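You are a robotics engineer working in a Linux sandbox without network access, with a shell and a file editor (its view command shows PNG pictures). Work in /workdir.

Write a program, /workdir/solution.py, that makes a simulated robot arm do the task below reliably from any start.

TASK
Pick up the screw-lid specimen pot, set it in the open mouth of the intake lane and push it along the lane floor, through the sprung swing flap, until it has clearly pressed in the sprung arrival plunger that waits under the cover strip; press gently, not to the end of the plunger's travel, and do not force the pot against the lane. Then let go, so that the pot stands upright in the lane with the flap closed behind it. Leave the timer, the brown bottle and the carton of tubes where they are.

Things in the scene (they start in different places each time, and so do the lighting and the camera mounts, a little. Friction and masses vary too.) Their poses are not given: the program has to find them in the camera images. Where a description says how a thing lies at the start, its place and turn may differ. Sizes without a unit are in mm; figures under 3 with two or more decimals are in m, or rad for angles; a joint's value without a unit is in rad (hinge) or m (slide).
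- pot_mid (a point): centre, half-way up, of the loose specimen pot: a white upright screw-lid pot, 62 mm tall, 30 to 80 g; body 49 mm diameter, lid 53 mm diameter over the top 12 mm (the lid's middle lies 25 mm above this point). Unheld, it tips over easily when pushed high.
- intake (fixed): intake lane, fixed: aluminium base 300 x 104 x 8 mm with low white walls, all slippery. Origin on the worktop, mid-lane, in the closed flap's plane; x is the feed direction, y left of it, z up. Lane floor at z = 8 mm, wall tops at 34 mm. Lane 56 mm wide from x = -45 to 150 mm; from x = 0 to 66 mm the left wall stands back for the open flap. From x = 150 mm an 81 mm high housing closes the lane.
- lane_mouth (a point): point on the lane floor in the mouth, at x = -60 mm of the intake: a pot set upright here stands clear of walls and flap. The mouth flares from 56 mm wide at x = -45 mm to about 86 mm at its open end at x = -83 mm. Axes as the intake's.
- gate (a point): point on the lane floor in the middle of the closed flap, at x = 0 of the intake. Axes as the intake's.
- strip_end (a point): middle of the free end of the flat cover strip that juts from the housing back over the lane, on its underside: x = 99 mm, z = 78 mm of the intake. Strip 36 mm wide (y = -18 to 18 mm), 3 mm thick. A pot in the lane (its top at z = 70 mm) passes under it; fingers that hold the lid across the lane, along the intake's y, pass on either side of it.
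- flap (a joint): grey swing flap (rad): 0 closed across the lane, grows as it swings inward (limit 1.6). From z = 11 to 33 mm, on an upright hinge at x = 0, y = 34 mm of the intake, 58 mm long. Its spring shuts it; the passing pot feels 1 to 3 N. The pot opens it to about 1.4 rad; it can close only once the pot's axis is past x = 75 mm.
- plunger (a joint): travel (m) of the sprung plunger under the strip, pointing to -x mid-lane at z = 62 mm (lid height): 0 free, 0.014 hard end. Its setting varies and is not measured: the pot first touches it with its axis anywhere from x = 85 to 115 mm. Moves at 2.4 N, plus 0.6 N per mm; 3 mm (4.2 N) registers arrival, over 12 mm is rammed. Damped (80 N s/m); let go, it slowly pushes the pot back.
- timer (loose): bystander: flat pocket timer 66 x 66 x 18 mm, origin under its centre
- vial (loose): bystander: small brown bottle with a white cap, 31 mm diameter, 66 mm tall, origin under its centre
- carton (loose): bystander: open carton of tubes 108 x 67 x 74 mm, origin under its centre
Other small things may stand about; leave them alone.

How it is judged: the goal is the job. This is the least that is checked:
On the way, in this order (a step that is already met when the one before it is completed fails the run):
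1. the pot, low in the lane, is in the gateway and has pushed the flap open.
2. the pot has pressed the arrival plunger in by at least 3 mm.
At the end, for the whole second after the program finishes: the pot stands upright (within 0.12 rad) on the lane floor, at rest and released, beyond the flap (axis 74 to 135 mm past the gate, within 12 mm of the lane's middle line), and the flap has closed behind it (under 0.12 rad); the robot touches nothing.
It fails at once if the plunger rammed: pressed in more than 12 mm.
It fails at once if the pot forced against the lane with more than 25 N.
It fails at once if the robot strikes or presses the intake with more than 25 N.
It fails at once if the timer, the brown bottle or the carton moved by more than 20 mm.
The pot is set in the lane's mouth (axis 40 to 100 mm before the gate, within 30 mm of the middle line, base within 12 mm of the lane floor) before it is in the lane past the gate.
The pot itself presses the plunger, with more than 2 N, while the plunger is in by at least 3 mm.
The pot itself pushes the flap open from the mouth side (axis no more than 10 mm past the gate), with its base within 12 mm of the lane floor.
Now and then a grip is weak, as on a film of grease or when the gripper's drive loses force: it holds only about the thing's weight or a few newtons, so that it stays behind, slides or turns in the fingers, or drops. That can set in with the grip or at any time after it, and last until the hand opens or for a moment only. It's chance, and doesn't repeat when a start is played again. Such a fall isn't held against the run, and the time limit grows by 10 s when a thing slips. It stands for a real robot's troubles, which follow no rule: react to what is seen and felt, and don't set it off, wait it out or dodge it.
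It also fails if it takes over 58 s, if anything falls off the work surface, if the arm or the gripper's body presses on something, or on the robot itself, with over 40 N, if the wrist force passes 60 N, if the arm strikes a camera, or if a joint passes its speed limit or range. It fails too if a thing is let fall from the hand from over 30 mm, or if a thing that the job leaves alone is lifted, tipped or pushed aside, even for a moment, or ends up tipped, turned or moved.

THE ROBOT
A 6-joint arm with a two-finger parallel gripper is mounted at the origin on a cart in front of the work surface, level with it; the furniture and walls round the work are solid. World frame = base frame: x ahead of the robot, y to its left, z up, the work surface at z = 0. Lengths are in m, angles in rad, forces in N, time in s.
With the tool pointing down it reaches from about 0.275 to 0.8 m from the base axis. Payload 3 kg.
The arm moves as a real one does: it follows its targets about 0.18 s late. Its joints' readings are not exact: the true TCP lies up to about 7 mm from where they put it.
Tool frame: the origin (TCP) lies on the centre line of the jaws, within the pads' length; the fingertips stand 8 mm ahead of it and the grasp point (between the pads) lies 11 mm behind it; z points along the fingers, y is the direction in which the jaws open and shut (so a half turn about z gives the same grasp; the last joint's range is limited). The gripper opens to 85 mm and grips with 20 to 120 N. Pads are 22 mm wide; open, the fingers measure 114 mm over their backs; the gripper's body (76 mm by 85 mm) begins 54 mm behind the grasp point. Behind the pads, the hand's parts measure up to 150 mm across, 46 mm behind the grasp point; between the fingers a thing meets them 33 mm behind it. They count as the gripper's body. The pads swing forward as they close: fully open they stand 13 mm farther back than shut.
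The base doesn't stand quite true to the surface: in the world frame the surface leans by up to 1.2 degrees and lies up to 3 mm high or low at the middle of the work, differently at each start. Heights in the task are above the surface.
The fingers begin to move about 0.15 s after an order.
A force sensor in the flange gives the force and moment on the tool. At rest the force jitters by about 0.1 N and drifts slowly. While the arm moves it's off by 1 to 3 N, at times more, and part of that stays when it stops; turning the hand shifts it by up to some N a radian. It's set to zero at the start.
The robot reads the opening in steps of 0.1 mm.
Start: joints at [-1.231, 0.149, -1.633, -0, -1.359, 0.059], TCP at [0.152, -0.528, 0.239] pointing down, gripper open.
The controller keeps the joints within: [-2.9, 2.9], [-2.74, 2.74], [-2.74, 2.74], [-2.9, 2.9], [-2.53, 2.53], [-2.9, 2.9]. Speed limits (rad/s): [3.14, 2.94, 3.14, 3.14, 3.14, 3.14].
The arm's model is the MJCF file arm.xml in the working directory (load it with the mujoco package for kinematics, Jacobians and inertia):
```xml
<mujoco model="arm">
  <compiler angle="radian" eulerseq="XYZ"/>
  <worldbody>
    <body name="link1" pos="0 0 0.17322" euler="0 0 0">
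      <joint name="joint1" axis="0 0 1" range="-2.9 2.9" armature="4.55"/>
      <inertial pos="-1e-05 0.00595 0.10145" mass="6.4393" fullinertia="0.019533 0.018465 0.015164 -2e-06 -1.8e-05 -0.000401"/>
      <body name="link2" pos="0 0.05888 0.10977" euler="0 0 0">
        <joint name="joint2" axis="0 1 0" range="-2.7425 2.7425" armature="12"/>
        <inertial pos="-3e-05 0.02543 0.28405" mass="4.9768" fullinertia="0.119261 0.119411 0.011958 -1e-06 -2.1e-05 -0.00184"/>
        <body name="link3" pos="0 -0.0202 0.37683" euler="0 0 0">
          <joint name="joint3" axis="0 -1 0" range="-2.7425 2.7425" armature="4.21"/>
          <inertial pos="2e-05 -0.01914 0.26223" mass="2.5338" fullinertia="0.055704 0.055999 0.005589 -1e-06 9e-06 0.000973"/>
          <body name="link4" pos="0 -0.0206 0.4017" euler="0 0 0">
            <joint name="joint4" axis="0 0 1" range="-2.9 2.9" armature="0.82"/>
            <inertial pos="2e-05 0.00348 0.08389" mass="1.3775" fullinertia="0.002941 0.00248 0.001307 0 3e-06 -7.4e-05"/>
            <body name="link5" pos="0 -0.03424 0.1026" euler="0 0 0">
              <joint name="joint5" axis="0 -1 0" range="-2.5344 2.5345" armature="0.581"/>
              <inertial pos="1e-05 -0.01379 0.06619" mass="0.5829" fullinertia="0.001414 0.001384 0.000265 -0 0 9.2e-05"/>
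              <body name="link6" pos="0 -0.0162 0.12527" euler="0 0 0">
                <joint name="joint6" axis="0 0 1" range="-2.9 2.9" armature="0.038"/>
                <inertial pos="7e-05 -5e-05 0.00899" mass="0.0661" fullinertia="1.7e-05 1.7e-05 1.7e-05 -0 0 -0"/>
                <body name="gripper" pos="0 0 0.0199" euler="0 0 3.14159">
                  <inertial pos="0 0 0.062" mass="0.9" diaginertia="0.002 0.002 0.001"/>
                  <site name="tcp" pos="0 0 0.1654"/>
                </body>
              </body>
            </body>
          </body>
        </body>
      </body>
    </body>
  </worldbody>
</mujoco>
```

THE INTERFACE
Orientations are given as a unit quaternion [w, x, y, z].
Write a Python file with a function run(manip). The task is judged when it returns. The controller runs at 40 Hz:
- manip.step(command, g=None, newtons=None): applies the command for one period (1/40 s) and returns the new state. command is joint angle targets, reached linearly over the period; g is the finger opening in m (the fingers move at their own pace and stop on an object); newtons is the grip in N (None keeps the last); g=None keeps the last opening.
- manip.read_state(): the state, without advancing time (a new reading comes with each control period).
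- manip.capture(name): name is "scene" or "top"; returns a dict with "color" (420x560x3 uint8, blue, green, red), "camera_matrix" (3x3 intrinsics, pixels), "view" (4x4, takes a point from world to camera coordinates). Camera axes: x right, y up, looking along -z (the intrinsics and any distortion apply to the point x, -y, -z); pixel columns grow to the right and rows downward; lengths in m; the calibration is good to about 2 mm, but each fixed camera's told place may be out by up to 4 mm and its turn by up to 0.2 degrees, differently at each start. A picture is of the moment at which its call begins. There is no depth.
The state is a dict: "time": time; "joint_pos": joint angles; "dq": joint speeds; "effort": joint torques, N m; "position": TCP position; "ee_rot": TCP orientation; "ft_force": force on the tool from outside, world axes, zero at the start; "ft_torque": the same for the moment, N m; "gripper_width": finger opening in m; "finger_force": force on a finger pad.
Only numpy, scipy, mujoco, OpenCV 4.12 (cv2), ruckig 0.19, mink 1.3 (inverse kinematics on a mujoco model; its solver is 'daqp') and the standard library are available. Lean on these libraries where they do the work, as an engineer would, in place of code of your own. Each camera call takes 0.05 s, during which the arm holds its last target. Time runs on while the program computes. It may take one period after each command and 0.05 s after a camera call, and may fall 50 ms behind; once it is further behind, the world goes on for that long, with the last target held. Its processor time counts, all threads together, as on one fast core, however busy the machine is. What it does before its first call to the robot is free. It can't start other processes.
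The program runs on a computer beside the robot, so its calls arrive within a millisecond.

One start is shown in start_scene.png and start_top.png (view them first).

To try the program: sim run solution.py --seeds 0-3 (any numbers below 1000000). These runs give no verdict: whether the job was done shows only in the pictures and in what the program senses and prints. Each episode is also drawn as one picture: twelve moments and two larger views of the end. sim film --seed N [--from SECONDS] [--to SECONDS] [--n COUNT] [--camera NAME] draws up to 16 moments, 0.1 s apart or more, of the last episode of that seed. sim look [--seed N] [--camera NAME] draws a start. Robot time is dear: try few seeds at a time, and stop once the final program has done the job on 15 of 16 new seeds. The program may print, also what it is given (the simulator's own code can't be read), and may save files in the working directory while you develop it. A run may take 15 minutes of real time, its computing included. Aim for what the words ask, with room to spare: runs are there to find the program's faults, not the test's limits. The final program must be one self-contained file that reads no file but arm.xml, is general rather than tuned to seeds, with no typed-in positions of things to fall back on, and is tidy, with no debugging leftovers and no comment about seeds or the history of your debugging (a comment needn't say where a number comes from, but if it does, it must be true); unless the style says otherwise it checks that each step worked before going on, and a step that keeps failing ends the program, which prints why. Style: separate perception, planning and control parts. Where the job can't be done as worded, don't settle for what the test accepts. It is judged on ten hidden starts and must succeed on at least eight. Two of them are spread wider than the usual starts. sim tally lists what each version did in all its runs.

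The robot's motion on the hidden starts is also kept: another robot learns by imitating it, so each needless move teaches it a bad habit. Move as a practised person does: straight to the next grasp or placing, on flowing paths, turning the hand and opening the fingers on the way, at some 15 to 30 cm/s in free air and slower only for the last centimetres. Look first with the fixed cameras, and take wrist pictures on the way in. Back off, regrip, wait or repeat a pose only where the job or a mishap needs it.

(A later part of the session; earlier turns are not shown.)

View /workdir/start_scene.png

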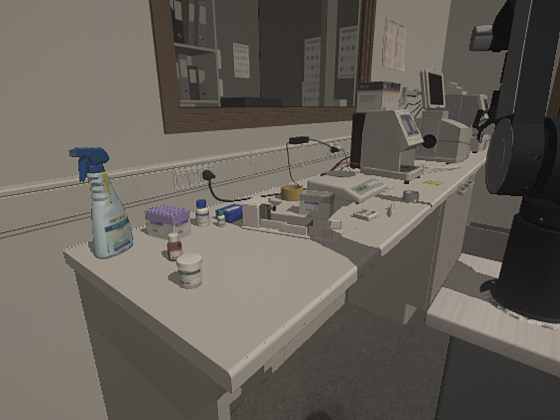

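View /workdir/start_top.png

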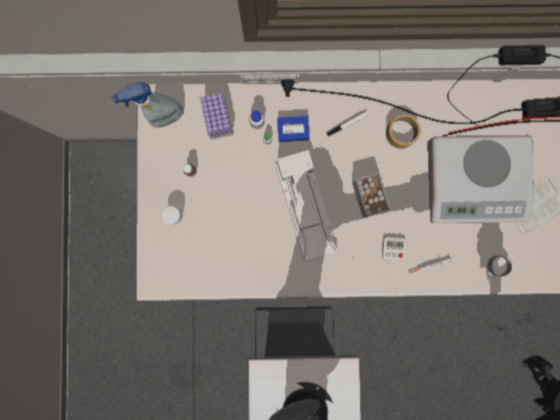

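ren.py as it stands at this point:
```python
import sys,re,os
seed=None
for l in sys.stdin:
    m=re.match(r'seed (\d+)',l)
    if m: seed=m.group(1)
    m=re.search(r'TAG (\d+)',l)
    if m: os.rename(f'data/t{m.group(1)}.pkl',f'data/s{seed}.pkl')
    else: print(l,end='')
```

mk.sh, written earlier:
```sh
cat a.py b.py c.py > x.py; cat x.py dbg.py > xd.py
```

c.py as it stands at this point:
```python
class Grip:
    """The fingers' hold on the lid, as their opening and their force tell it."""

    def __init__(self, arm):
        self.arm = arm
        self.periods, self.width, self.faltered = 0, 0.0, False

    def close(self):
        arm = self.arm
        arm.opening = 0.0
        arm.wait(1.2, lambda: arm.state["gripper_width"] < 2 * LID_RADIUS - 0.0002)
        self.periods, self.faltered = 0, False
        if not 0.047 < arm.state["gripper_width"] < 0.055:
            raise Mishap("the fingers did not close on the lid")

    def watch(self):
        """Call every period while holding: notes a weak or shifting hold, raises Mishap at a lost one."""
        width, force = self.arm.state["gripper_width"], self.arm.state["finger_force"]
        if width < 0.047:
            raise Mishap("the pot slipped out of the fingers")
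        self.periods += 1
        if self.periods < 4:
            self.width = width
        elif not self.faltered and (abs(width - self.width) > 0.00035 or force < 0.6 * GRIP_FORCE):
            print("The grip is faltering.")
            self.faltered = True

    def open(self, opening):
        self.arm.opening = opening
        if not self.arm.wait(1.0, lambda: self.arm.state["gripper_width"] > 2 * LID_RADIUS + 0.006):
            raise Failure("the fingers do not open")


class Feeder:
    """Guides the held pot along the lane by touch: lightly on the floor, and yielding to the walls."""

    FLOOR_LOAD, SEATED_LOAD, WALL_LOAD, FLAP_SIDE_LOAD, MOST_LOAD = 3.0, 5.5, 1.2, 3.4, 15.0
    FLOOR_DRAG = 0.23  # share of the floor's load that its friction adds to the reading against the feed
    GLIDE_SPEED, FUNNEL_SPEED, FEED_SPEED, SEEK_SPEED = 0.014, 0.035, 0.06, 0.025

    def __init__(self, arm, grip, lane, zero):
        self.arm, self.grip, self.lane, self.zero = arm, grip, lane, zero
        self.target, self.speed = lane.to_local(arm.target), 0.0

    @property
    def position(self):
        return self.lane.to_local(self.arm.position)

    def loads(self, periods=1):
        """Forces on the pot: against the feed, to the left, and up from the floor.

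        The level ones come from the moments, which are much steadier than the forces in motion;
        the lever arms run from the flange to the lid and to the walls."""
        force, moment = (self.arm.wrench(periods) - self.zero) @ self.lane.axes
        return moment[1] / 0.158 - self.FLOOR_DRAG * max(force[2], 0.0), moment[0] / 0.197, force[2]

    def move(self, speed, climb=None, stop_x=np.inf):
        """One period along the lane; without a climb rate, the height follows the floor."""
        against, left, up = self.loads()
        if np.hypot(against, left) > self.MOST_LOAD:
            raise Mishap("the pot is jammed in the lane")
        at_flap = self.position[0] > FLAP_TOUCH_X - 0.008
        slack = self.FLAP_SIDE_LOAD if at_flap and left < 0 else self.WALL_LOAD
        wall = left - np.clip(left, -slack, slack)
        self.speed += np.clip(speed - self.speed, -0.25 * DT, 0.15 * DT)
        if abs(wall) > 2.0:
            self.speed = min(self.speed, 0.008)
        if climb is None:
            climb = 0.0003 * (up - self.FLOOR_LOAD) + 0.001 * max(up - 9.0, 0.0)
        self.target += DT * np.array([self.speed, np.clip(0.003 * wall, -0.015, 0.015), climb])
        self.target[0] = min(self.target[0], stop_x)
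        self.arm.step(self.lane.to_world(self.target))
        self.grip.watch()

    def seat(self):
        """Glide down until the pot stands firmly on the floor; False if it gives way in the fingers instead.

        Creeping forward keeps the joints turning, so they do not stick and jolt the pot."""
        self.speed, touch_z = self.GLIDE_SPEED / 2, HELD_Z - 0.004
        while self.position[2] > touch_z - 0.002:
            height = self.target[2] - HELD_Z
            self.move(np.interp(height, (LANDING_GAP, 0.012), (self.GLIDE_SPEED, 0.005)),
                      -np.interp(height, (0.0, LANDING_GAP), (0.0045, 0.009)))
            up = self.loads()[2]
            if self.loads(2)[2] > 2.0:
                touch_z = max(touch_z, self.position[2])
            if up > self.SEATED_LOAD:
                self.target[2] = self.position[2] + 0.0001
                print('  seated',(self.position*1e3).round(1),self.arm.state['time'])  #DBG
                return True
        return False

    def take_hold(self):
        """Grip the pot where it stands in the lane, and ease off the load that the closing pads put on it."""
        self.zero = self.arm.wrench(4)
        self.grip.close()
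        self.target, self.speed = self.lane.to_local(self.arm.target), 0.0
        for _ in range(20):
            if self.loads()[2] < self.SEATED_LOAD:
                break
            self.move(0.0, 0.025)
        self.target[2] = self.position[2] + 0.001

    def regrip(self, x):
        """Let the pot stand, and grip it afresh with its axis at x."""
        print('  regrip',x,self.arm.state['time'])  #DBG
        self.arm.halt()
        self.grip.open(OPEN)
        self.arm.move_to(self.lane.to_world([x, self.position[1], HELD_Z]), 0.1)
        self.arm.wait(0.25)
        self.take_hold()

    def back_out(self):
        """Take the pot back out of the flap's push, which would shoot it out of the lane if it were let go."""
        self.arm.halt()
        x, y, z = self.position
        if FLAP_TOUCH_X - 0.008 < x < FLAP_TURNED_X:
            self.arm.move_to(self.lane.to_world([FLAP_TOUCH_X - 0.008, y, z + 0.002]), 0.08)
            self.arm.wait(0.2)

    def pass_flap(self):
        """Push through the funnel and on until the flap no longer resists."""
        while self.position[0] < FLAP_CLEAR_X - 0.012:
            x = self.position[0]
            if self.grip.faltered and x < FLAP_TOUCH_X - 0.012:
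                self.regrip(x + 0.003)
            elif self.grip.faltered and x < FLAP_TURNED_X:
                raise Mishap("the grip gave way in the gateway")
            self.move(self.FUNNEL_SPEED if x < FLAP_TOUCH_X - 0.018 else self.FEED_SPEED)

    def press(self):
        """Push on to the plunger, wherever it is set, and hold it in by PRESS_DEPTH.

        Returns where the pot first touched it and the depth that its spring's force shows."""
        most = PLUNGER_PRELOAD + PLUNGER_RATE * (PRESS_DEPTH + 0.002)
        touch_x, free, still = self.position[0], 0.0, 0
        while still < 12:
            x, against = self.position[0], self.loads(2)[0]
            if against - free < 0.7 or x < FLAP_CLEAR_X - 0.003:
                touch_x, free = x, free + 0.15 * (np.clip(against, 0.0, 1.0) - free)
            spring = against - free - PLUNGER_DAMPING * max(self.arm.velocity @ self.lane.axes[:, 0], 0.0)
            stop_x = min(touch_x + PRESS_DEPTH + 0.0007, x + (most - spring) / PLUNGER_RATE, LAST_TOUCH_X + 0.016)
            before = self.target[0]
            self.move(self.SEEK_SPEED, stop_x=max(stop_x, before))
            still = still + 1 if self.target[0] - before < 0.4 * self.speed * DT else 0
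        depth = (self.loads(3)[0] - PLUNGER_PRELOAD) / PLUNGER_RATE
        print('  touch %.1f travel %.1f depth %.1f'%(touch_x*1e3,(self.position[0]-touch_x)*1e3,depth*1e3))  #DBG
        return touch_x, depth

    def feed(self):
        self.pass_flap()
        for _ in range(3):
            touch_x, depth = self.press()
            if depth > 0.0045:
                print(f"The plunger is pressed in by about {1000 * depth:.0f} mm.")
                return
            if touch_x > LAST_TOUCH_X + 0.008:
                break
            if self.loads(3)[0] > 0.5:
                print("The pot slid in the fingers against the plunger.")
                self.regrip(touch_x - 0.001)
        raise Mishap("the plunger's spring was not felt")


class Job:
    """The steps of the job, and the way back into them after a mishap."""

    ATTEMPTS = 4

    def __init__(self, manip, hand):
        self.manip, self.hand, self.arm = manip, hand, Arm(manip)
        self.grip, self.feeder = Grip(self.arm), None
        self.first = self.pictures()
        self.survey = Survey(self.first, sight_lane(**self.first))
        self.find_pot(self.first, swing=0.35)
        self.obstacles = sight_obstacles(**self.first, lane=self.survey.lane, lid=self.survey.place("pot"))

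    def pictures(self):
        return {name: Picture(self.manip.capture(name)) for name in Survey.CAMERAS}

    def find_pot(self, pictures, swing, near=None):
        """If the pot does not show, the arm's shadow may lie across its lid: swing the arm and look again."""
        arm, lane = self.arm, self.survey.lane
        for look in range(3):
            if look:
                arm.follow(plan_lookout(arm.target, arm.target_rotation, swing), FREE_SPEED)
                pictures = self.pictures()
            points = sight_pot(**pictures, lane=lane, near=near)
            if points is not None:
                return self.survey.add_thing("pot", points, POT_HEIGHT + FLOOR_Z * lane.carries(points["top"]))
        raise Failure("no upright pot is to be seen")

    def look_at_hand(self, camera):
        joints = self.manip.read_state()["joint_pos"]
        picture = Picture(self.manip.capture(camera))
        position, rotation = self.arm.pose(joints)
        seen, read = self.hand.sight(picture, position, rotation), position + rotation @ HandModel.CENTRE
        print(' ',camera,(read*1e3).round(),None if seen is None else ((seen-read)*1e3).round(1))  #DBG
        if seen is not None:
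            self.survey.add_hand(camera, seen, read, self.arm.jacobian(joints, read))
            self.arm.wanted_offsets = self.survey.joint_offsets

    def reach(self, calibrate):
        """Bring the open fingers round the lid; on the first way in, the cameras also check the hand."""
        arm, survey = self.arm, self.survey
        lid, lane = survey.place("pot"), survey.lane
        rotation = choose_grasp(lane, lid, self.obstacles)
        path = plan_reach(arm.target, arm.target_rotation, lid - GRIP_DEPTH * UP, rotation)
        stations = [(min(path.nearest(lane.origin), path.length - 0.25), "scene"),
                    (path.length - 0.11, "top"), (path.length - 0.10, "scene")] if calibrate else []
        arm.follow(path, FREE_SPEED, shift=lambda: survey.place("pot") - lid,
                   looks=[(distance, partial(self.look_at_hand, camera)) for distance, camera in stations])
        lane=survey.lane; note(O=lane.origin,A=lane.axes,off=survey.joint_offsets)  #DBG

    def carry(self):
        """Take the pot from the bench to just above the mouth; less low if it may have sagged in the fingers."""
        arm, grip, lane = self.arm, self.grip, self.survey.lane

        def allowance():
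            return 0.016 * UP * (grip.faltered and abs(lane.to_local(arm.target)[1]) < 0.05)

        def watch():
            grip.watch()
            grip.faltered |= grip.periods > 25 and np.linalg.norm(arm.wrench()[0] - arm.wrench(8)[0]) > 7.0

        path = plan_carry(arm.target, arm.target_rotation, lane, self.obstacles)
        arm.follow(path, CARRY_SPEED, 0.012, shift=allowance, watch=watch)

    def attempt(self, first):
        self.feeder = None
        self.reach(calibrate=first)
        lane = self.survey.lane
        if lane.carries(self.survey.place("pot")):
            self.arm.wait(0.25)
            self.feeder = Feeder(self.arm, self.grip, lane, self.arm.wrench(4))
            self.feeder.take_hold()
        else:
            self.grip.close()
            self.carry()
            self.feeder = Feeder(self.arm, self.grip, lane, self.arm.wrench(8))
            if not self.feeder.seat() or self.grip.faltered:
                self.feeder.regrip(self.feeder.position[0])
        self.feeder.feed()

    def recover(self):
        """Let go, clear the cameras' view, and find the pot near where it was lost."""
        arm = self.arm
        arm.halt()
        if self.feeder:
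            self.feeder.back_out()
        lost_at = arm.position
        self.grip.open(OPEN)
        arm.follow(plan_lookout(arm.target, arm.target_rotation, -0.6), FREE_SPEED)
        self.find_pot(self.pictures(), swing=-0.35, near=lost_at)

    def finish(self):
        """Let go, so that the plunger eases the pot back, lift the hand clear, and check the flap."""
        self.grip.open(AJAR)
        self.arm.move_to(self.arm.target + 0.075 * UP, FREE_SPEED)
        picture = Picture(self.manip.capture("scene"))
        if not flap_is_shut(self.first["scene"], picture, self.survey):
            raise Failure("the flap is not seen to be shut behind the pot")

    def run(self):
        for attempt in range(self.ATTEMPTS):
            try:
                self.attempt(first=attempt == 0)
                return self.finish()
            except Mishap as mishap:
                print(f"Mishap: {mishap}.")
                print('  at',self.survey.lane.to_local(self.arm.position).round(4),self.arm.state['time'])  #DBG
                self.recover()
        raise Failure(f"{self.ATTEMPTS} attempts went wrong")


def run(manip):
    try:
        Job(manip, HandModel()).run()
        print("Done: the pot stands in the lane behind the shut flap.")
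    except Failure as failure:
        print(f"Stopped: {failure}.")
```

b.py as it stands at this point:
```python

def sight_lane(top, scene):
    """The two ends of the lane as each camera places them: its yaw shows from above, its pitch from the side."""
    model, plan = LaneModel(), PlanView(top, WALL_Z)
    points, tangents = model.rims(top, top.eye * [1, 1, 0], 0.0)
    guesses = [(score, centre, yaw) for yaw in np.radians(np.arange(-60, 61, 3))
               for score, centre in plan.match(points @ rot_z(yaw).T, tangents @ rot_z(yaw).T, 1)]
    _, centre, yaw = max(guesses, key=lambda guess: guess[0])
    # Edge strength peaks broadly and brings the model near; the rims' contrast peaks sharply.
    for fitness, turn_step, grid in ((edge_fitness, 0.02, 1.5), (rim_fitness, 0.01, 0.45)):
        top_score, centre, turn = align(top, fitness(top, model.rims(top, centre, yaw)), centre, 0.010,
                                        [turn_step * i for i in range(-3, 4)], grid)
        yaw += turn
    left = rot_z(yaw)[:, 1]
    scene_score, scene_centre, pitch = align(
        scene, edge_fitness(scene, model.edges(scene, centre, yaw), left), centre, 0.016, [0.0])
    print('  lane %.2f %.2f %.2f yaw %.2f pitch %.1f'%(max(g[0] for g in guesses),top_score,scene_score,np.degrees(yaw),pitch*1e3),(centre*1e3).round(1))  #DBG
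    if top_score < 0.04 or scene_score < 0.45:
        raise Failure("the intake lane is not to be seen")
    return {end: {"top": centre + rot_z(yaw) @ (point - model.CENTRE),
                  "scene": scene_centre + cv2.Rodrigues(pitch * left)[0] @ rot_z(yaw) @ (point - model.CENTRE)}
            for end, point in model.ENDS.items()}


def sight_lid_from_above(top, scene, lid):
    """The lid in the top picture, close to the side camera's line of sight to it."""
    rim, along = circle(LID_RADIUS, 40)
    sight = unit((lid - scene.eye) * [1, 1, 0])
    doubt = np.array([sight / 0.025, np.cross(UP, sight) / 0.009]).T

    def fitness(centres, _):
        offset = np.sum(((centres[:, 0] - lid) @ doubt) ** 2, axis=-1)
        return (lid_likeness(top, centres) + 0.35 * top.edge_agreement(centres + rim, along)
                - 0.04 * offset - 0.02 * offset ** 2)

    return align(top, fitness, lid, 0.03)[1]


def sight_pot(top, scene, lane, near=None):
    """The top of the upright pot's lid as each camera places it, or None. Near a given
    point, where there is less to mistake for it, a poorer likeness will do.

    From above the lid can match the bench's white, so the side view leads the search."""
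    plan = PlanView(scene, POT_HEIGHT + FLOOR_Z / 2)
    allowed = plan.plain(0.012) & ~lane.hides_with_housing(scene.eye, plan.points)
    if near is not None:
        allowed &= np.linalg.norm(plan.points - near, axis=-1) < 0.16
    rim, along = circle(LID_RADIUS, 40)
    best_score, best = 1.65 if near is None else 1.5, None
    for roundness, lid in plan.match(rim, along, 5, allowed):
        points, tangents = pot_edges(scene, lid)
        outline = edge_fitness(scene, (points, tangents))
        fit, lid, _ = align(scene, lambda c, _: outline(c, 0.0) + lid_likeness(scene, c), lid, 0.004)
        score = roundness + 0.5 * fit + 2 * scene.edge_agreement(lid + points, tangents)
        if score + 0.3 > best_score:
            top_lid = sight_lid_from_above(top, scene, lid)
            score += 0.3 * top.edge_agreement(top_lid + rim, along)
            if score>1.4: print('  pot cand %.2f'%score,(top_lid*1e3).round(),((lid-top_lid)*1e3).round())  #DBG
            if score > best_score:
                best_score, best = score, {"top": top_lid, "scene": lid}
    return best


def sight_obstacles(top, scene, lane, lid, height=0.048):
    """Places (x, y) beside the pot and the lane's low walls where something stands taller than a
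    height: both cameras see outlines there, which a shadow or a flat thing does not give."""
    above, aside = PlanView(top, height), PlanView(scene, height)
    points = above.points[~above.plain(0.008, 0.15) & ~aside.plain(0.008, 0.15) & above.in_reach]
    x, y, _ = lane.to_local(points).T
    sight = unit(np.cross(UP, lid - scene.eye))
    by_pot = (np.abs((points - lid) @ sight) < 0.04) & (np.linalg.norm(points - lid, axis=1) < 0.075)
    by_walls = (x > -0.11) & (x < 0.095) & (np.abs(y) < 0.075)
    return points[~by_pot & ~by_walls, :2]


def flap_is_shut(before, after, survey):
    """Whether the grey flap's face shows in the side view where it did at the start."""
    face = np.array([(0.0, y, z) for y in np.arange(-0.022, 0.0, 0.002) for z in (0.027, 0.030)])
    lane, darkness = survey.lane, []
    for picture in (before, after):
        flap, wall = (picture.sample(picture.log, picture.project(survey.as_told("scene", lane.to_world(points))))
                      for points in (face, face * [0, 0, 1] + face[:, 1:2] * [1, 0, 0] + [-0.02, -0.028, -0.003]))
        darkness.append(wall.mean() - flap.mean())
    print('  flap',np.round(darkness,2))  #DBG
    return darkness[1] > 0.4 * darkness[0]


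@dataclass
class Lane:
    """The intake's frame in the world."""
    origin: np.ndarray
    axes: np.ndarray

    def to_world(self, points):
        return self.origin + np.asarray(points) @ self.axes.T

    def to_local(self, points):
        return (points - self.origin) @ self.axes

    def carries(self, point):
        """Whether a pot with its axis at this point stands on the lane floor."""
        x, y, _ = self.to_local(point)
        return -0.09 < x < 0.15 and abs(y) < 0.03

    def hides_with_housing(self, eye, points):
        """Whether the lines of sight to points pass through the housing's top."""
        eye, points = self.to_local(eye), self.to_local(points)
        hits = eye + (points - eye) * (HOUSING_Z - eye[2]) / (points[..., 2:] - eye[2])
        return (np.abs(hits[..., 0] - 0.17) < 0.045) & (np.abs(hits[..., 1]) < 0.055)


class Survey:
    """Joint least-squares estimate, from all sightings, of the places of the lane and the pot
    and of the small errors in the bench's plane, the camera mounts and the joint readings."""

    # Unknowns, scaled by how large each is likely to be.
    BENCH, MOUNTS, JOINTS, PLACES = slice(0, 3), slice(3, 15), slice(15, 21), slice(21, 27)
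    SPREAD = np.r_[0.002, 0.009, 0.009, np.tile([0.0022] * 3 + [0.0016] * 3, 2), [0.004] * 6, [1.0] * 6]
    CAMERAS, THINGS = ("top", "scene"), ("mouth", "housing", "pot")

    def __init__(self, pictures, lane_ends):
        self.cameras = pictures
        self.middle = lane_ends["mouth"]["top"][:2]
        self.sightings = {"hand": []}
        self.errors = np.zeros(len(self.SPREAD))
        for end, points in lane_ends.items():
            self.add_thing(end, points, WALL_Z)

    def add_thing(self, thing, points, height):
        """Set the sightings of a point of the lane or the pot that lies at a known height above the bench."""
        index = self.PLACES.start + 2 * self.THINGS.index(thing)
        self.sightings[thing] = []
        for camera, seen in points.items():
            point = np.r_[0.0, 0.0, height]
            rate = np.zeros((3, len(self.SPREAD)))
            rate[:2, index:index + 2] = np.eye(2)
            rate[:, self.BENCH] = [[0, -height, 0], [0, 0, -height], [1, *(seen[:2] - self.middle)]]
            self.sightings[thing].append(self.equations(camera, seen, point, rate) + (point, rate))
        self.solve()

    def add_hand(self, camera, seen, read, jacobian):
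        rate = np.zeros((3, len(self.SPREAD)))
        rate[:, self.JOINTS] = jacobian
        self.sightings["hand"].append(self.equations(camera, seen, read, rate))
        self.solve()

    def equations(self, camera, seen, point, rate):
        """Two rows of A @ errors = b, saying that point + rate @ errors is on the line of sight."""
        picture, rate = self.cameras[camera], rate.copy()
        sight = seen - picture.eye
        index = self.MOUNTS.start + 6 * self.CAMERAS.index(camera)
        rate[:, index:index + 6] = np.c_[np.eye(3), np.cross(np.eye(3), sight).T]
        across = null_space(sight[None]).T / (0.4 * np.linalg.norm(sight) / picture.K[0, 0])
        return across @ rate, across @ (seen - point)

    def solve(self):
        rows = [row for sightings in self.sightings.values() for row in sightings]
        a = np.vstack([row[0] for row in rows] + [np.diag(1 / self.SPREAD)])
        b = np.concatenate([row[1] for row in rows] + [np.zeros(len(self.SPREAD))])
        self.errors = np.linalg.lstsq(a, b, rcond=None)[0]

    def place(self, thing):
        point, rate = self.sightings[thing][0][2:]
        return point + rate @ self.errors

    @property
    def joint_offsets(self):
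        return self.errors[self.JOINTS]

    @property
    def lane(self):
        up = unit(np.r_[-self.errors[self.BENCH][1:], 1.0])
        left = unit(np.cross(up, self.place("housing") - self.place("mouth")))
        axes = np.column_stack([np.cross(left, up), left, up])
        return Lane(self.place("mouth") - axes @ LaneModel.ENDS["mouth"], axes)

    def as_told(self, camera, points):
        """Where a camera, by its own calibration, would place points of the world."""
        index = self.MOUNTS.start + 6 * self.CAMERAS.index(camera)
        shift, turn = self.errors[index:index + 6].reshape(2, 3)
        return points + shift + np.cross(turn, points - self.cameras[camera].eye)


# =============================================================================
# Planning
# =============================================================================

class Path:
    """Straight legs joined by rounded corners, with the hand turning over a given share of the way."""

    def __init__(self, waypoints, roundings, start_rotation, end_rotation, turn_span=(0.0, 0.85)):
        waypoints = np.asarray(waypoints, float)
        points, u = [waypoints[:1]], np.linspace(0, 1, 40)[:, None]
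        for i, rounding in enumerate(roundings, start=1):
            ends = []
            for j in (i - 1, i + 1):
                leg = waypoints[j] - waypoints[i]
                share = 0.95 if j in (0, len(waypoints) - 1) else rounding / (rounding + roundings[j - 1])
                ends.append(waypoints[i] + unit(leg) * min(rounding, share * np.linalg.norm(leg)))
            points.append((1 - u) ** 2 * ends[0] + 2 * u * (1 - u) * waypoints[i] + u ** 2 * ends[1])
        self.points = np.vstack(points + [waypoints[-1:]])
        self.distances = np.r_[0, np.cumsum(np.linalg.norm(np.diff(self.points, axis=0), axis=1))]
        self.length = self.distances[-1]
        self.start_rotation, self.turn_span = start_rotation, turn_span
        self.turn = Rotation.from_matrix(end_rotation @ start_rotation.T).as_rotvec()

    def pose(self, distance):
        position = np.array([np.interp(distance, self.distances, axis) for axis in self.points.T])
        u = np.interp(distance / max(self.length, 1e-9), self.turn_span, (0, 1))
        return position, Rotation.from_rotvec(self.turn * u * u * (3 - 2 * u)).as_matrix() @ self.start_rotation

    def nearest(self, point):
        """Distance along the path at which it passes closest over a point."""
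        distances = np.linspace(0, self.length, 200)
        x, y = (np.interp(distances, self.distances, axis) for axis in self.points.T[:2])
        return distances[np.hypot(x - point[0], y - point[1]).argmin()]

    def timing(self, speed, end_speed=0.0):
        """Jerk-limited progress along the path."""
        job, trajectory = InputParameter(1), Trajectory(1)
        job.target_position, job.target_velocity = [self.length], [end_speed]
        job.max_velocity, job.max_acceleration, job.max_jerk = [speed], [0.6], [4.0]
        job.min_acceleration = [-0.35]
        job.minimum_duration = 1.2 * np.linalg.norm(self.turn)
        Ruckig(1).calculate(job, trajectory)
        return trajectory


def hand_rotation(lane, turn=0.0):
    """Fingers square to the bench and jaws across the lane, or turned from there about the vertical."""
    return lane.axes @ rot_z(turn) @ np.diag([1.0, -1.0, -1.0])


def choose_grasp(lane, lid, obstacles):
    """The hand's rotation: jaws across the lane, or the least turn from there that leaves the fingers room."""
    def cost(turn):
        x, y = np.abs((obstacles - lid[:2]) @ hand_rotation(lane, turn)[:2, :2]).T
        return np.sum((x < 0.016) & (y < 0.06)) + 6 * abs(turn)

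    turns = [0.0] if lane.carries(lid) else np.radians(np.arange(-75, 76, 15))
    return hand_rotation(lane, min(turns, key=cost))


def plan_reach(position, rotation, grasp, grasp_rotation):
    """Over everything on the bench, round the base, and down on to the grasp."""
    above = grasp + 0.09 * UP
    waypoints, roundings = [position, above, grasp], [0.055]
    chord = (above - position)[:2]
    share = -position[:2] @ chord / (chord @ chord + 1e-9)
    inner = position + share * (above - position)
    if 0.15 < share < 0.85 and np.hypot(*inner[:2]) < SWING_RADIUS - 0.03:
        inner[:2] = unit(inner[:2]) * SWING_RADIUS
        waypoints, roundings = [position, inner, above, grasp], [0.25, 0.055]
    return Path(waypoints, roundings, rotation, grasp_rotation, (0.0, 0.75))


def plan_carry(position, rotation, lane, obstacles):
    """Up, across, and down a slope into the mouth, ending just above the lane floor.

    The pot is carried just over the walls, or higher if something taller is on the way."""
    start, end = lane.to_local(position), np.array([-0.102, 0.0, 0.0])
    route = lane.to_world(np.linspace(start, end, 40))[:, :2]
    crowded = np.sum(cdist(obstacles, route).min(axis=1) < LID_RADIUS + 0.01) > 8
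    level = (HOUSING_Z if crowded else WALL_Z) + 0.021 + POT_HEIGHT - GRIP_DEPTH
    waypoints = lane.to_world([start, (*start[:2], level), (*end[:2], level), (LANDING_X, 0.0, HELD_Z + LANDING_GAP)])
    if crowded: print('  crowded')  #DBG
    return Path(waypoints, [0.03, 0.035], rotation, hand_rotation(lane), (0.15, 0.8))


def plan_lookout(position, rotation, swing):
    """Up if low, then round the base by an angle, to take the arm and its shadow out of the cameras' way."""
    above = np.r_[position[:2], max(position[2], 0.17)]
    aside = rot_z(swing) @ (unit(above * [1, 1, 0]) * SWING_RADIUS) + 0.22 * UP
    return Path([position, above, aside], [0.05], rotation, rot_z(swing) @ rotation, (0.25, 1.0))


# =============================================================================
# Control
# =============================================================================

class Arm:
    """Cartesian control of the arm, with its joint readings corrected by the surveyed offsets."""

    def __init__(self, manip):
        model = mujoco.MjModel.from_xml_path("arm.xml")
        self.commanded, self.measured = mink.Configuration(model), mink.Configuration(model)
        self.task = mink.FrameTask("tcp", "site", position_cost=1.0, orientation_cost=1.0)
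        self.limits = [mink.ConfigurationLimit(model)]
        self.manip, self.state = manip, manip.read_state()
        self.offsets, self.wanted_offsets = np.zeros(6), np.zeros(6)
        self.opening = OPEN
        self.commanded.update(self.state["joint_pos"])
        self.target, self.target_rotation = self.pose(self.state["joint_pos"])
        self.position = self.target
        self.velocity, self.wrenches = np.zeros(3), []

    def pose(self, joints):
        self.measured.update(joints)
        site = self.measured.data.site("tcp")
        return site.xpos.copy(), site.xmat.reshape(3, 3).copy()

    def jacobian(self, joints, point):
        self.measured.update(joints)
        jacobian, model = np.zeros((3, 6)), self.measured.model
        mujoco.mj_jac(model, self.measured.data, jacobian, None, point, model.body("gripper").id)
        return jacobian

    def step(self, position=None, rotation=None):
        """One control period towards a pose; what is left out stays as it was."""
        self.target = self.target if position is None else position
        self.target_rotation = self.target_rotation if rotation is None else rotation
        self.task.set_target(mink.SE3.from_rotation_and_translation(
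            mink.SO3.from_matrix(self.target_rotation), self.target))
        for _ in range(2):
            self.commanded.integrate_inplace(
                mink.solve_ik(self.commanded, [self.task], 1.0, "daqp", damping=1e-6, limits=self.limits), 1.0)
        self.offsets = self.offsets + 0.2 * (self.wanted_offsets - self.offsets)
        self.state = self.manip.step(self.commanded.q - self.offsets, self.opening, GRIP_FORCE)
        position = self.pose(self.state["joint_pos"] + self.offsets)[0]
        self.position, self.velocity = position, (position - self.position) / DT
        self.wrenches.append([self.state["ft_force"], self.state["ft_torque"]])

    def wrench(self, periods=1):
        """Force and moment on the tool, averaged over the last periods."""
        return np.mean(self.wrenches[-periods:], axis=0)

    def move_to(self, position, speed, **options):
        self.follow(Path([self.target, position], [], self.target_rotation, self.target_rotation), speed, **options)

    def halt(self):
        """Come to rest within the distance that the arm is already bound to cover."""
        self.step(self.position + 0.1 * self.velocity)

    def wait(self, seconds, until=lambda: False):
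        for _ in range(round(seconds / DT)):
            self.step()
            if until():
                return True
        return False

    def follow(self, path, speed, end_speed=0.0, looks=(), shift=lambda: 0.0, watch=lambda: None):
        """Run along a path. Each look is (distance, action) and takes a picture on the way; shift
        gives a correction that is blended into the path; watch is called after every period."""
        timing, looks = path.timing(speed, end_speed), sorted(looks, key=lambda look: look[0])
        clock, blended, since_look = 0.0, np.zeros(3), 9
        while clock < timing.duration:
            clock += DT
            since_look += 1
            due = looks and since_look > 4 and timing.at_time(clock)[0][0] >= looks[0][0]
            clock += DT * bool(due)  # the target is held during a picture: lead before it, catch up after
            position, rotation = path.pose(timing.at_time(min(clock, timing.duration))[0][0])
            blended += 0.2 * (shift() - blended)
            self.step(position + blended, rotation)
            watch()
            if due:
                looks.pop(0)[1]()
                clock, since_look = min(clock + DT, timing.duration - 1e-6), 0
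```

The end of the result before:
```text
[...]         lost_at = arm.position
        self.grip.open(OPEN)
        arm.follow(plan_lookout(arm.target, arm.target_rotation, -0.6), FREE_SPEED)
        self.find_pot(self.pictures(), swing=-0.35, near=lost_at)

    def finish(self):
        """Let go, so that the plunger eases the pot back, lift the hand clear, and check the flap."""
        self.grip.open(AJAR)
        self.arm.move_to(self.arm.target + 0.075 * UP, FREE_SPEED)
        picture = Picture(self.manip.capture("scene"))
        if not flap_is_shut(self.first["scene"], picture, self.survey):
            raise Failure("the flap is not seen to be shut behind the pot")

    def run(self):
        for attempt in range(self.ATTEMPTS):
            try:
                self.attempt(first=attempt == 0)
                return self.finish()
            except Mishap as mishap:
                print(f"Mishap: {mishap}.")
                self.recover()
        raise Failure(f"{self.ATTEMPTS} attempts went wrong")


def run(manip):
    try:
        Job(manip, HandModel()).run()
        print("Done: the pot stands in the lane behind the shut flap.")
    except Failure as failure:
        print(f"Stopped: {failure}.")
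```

```bash
cd /workdir; python - <<'E'
c=open('c.py').read()
c=c.replace("touch_z = max(touch_z, self.position[2])","touch_z = max(touch_z, min(self.position[2], HELD_Z + 0.003))")
c=c.replace('''        while self.position[0] < FLAP_CLEAR_X - 0.012:
''','''        while self.position[0] < FLAP_CLEAR_X - 0.003:
''').replace('''            self.move(self.FUNNEL_SPEED if x < FLAP_TOUCH_X - 0.018 else self.FEED_SPEED)
''','''            self.move(self.FUNNEL_SPEED if x < FLAP_TOUCH_X - 0.018
                      else self.FEED_SPEED if x < FLAP_CLEAR_X - 0.014 else self.SEEK_SPEED)
''').replace(" or x < FLAP_CLEAR_X - 0.003:",":")
c=c.replace('''    def feed(self):
''','''    def feed(self):
        """Through the flap and on to the plunger, with a fresh grip if the pot slides instead of pressing it."""
''')
open('c.py','w').write(c)
b=open('b.py').read()
b=b.replace("def move_to(self, position, speed, **options)","def move_to(self, position, speed)").replace("speed, **options)","speed)")
open('b.py','w').write(b)
E
sh mk.sh; (cat xd.py; echo "CFG=[(.134,'0',.0527,99,0),(.027,'x>-.05 and abs(y)<.01',.05257,99,1),(-.086,'x>.075 and abs(y)<.01',.05257,99,1),(.068,'0',.0527,99,0)]"; cat inj.py | sed 's/s.lost>6/s.lost>20/'; cat <<'E'
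_lane=Survey.lane.fget
def _l(s):
    L=_lane(s);y=L.origin[1]
    return Lane(L.origin+L.axes[:,1]*(-.0065 if y>.11 else .0065 if y>.05 else 0),L.axes)
Survey.lane=property(_l)
E
) > xi.py; sim run xi.py --seeds 8,10,17,9 | python ren.py | grep -v -e ' scene \[' -e ' top \[' -e ' lane 0'; python plot.py 8:7:13 9:7.5:13; cp pics/p.png pics/z.png; python plot.py 10:7.3:14 17:10:18
```

View /workdir/pics/z.png

View /workdir/pics/p.png

```text
seed 8: ran (20.93 s, 0.48 s of it while the program computed)
  peaks (forces smoothed over 0.04 s; joint_speed as a share of its limit): {'wrist_N': 22.82, 'joint_speed': 0.23}
  printed:
      pot cand 2.55 [490. 266.  66.] [-4.  8.  1.]
    INJ cfg (0.134, '0', 0.0527, 99, 0)
      seated [-68.   -0.   54.1] 7.8167
    Mishap: the pot is jammed in the lane.
      at [-0.0515  0.0008  0.0547] 8.3917
      pot cand 2.11 [437. 123.  65.] [ 15. -14.  -1.]
    The grip is faltering.
      touch 111.2 travel 6.8 depth 6.7
    The plunger is pressed in by about 7 mm.
      flap [0.26 0.24]
    Done: the pot stands in the lane behind the shut flap.
seed 10: ran (28.73 s, 0.41 s of it while the program computed)
  peaks (forces smoothed over 0.04 s; joint_speed as a share of its limit): {'wrist_N': 12.67, 'joint_speed': 0.23}
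  printed:
      pot cand 2.48 [434. 217.  67.] [-0. -1. -0.]
    INJ cfg (0.027, 'x>-.05 and abs(y)<.01', 0.05257, 99, 1)
    The grip is faltering.
    Mishap: the pot slipped out of the fingers.
      at [-0.1017  0.1688  0.0782] 5.1833
      pot cand 2.45 [432. 214.  67.] [-1. -1. -0.]
      seated [-70.3   0.3  54.9] 12.8417
    INJ on 13.5917 [-0.05  -0.002  0.052]
    INJ off 14.8167
    The grip is faltering.
    Mishap: the grip gave way in the gateway.
      at [ 0.0173 -0.0001  0.0541] 14.8417
      pot cand 2.22 [426.  42.  67.] [  9. -17.  -0.]
      touch 92.7 travel 6.6 depth 7.2
    The plunger is pressed in by about 7 mm.
      flap [0.29 0.3 ]
    Done: the pot stands in the lane behind the shut flap.
seed 17: ran (22.79 s, 0.49 s of it while the program computed)
  peaks (forces smoothed over 0.04 s; joint_speed as a share of its limit): {'wrist_N': 11.51, 'joint_speed': 0.25}
  printed:
      pot cand 2.66 [417. 222.  66.] [4. 2. 0.]
    INJ cfg (-0.086, 'x>.075 and abs(y)<.01', 0.05257, 99, 1)
      seated [-62.8  -0.4  52.4] 8.6167
    INJ on 11.5167 [ 0.075 -0.004  0.048]
    INJ off 13.0667
    The grip is faltering.
    Mishap: the pot slipped out of the fingers.
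      at [0.1222 0.0006 0.0516] 13.2667
      pot cand 2.22 [633. -94.  66.] [5. 2. 0.]
      touch 94.8 travel 6.4 depth 5.3
    The plunger is pressed in by about 5 mm.
      flap [0.42 0.43]
    Done: the pot stands in the lane behind the shut flap.
seed 9: ran (15.59 s, 0.37 s of it while the program computed)
  peaks (forces smoothed over 0.04 s; joint_speed as a share of its limit): {'wrist_N': 12.53, 'joint_speed': 0.23}
  printed:
      pot cand 2.57 [555. 357.  64.] [-18.   8.   1.]
    INJ cfg (0.068, '0', 0.0527, 99, 0)
      seated [-72.3  -0.   55.9] 8.4917
      touch 96.4 travel 6.8 depth 7.9
    The plunger is pressed in by about 8 mm.
      flap [0.45 0.44]
    Done: the pot stands in the lane behind the shut flap.
seed 8 drawn, picture: /workdir/pics/film_59_8.png
seed 9 drawn, picture: /workdir/pics/film_59_9.png
seed 10 drawn, picture: /workdir/pics/film_59_10.png
seed 17 drawn, picture: /workdir/pics/film_59_17.png
4 run
```

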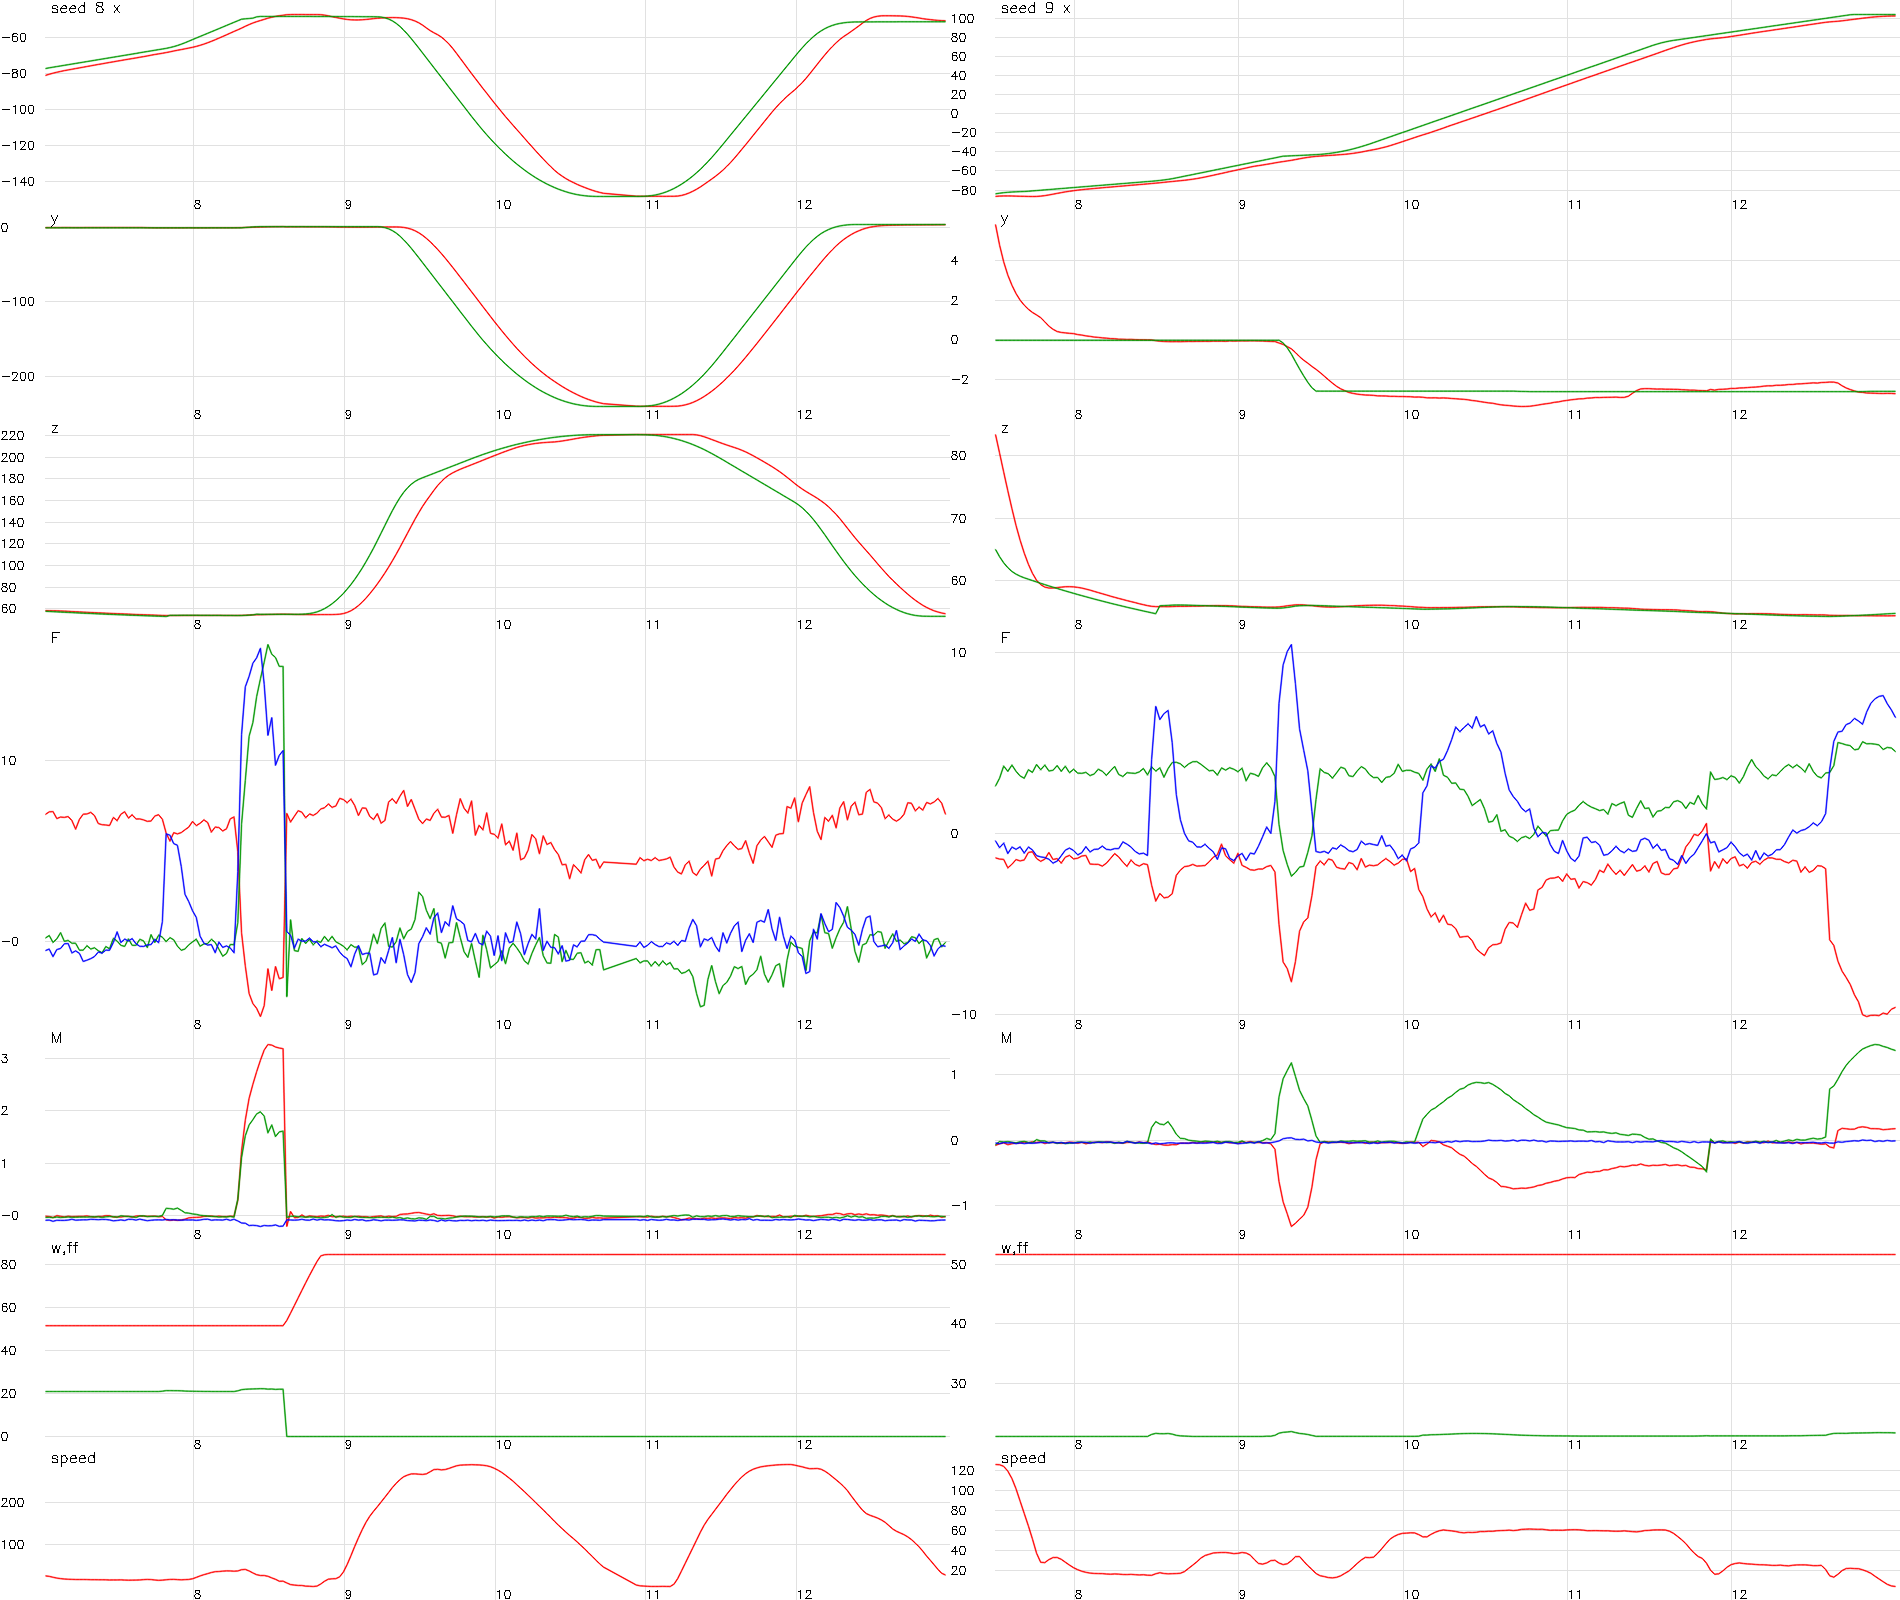

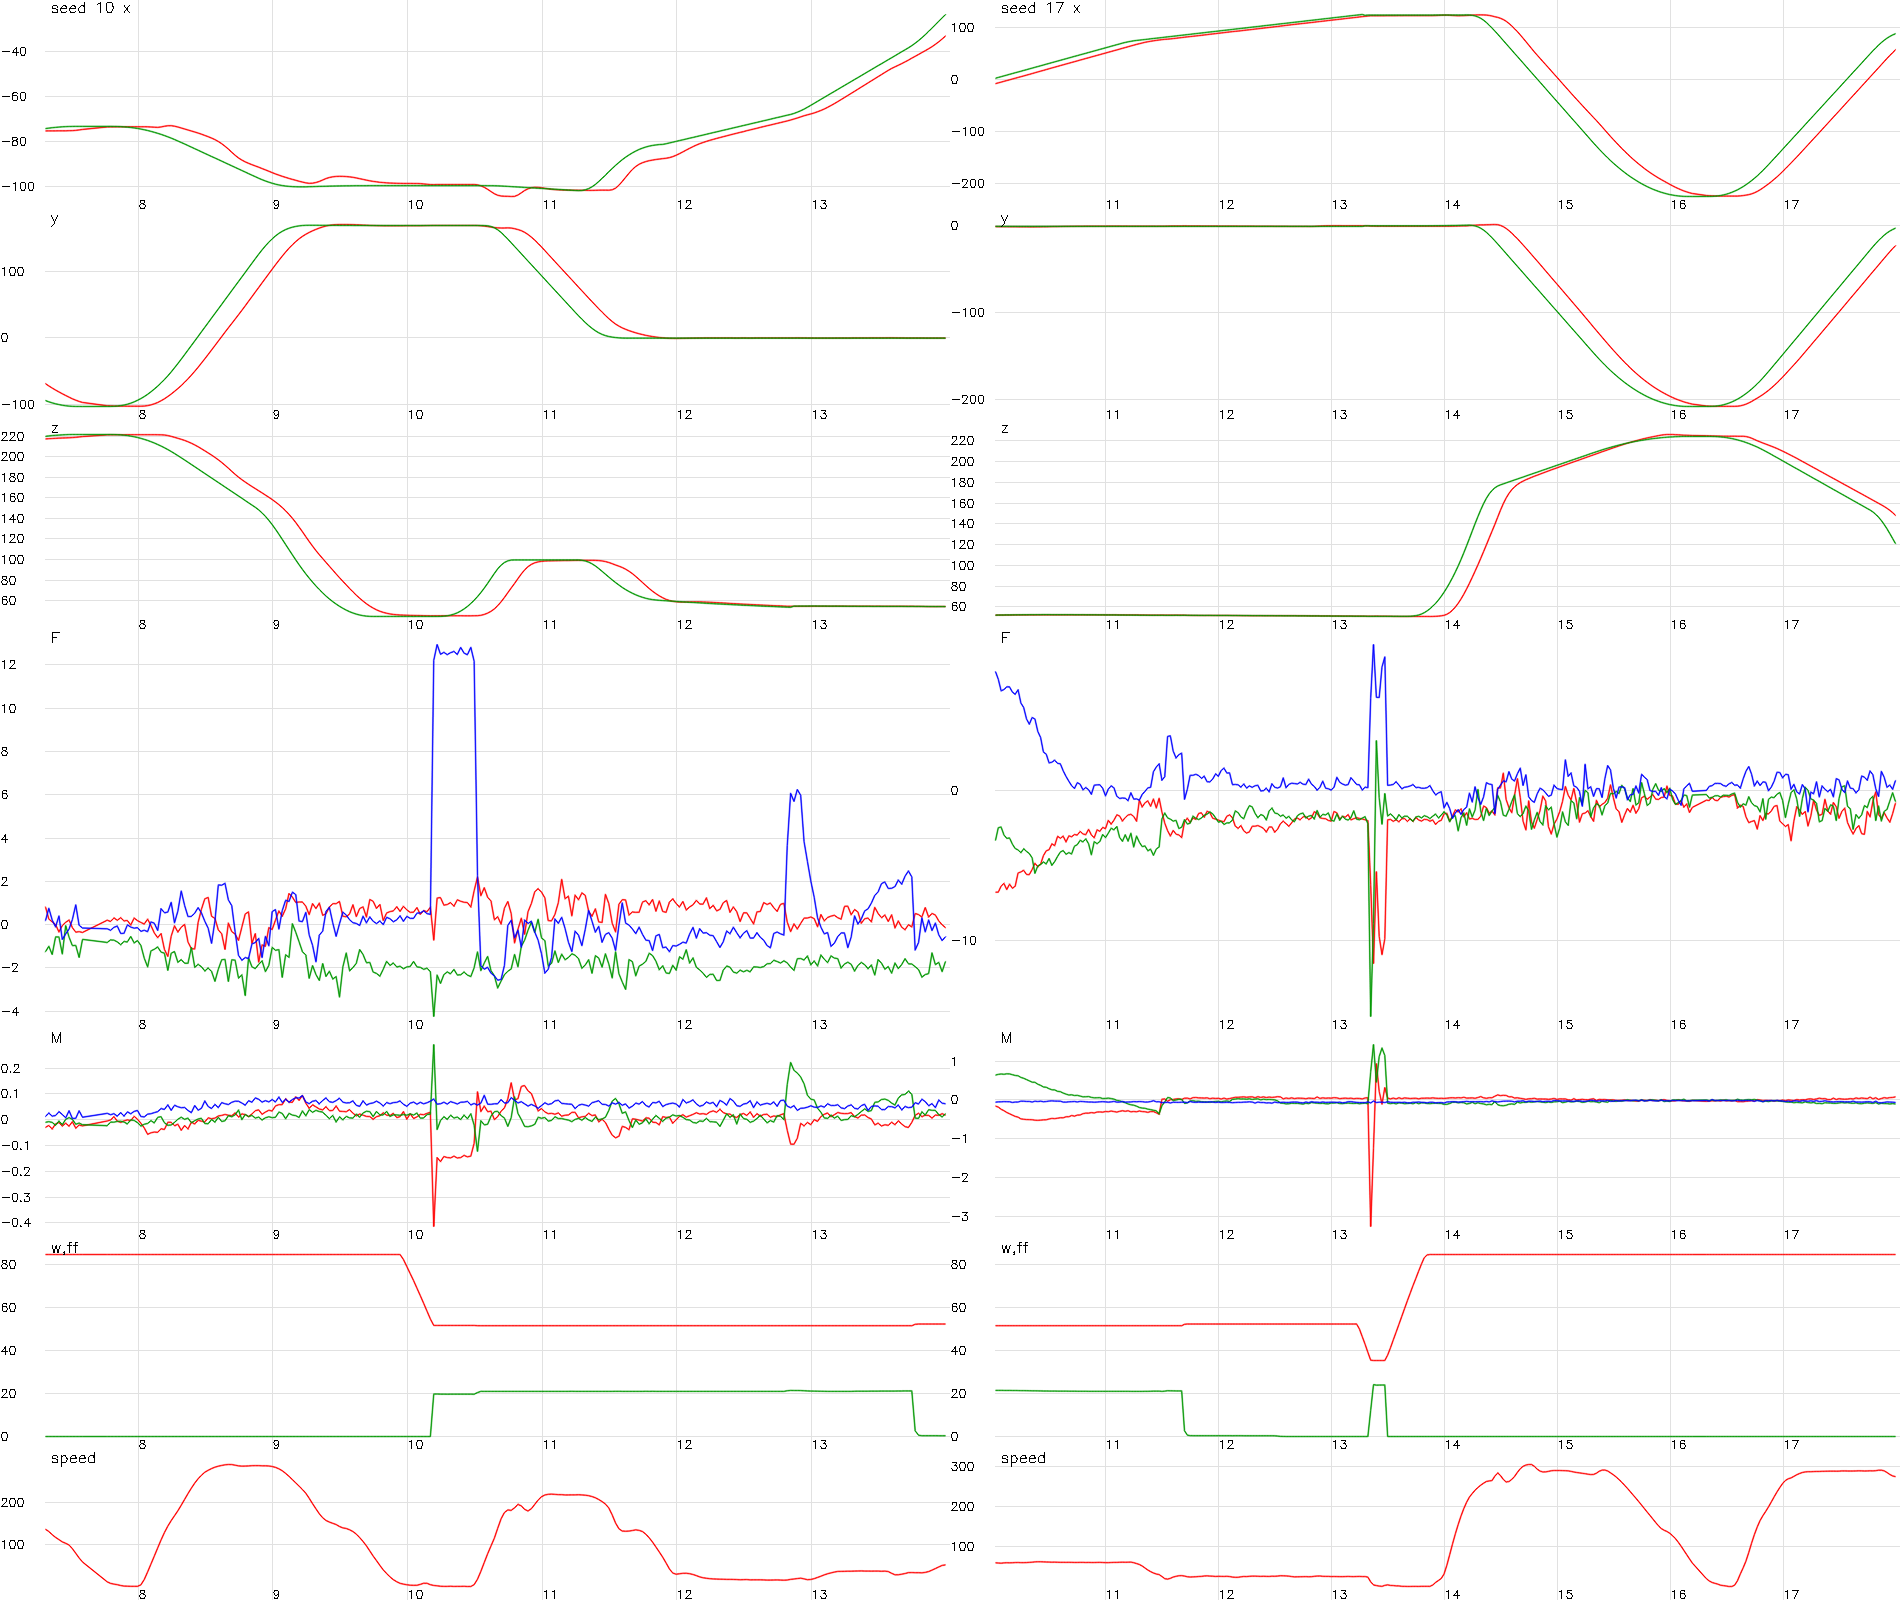

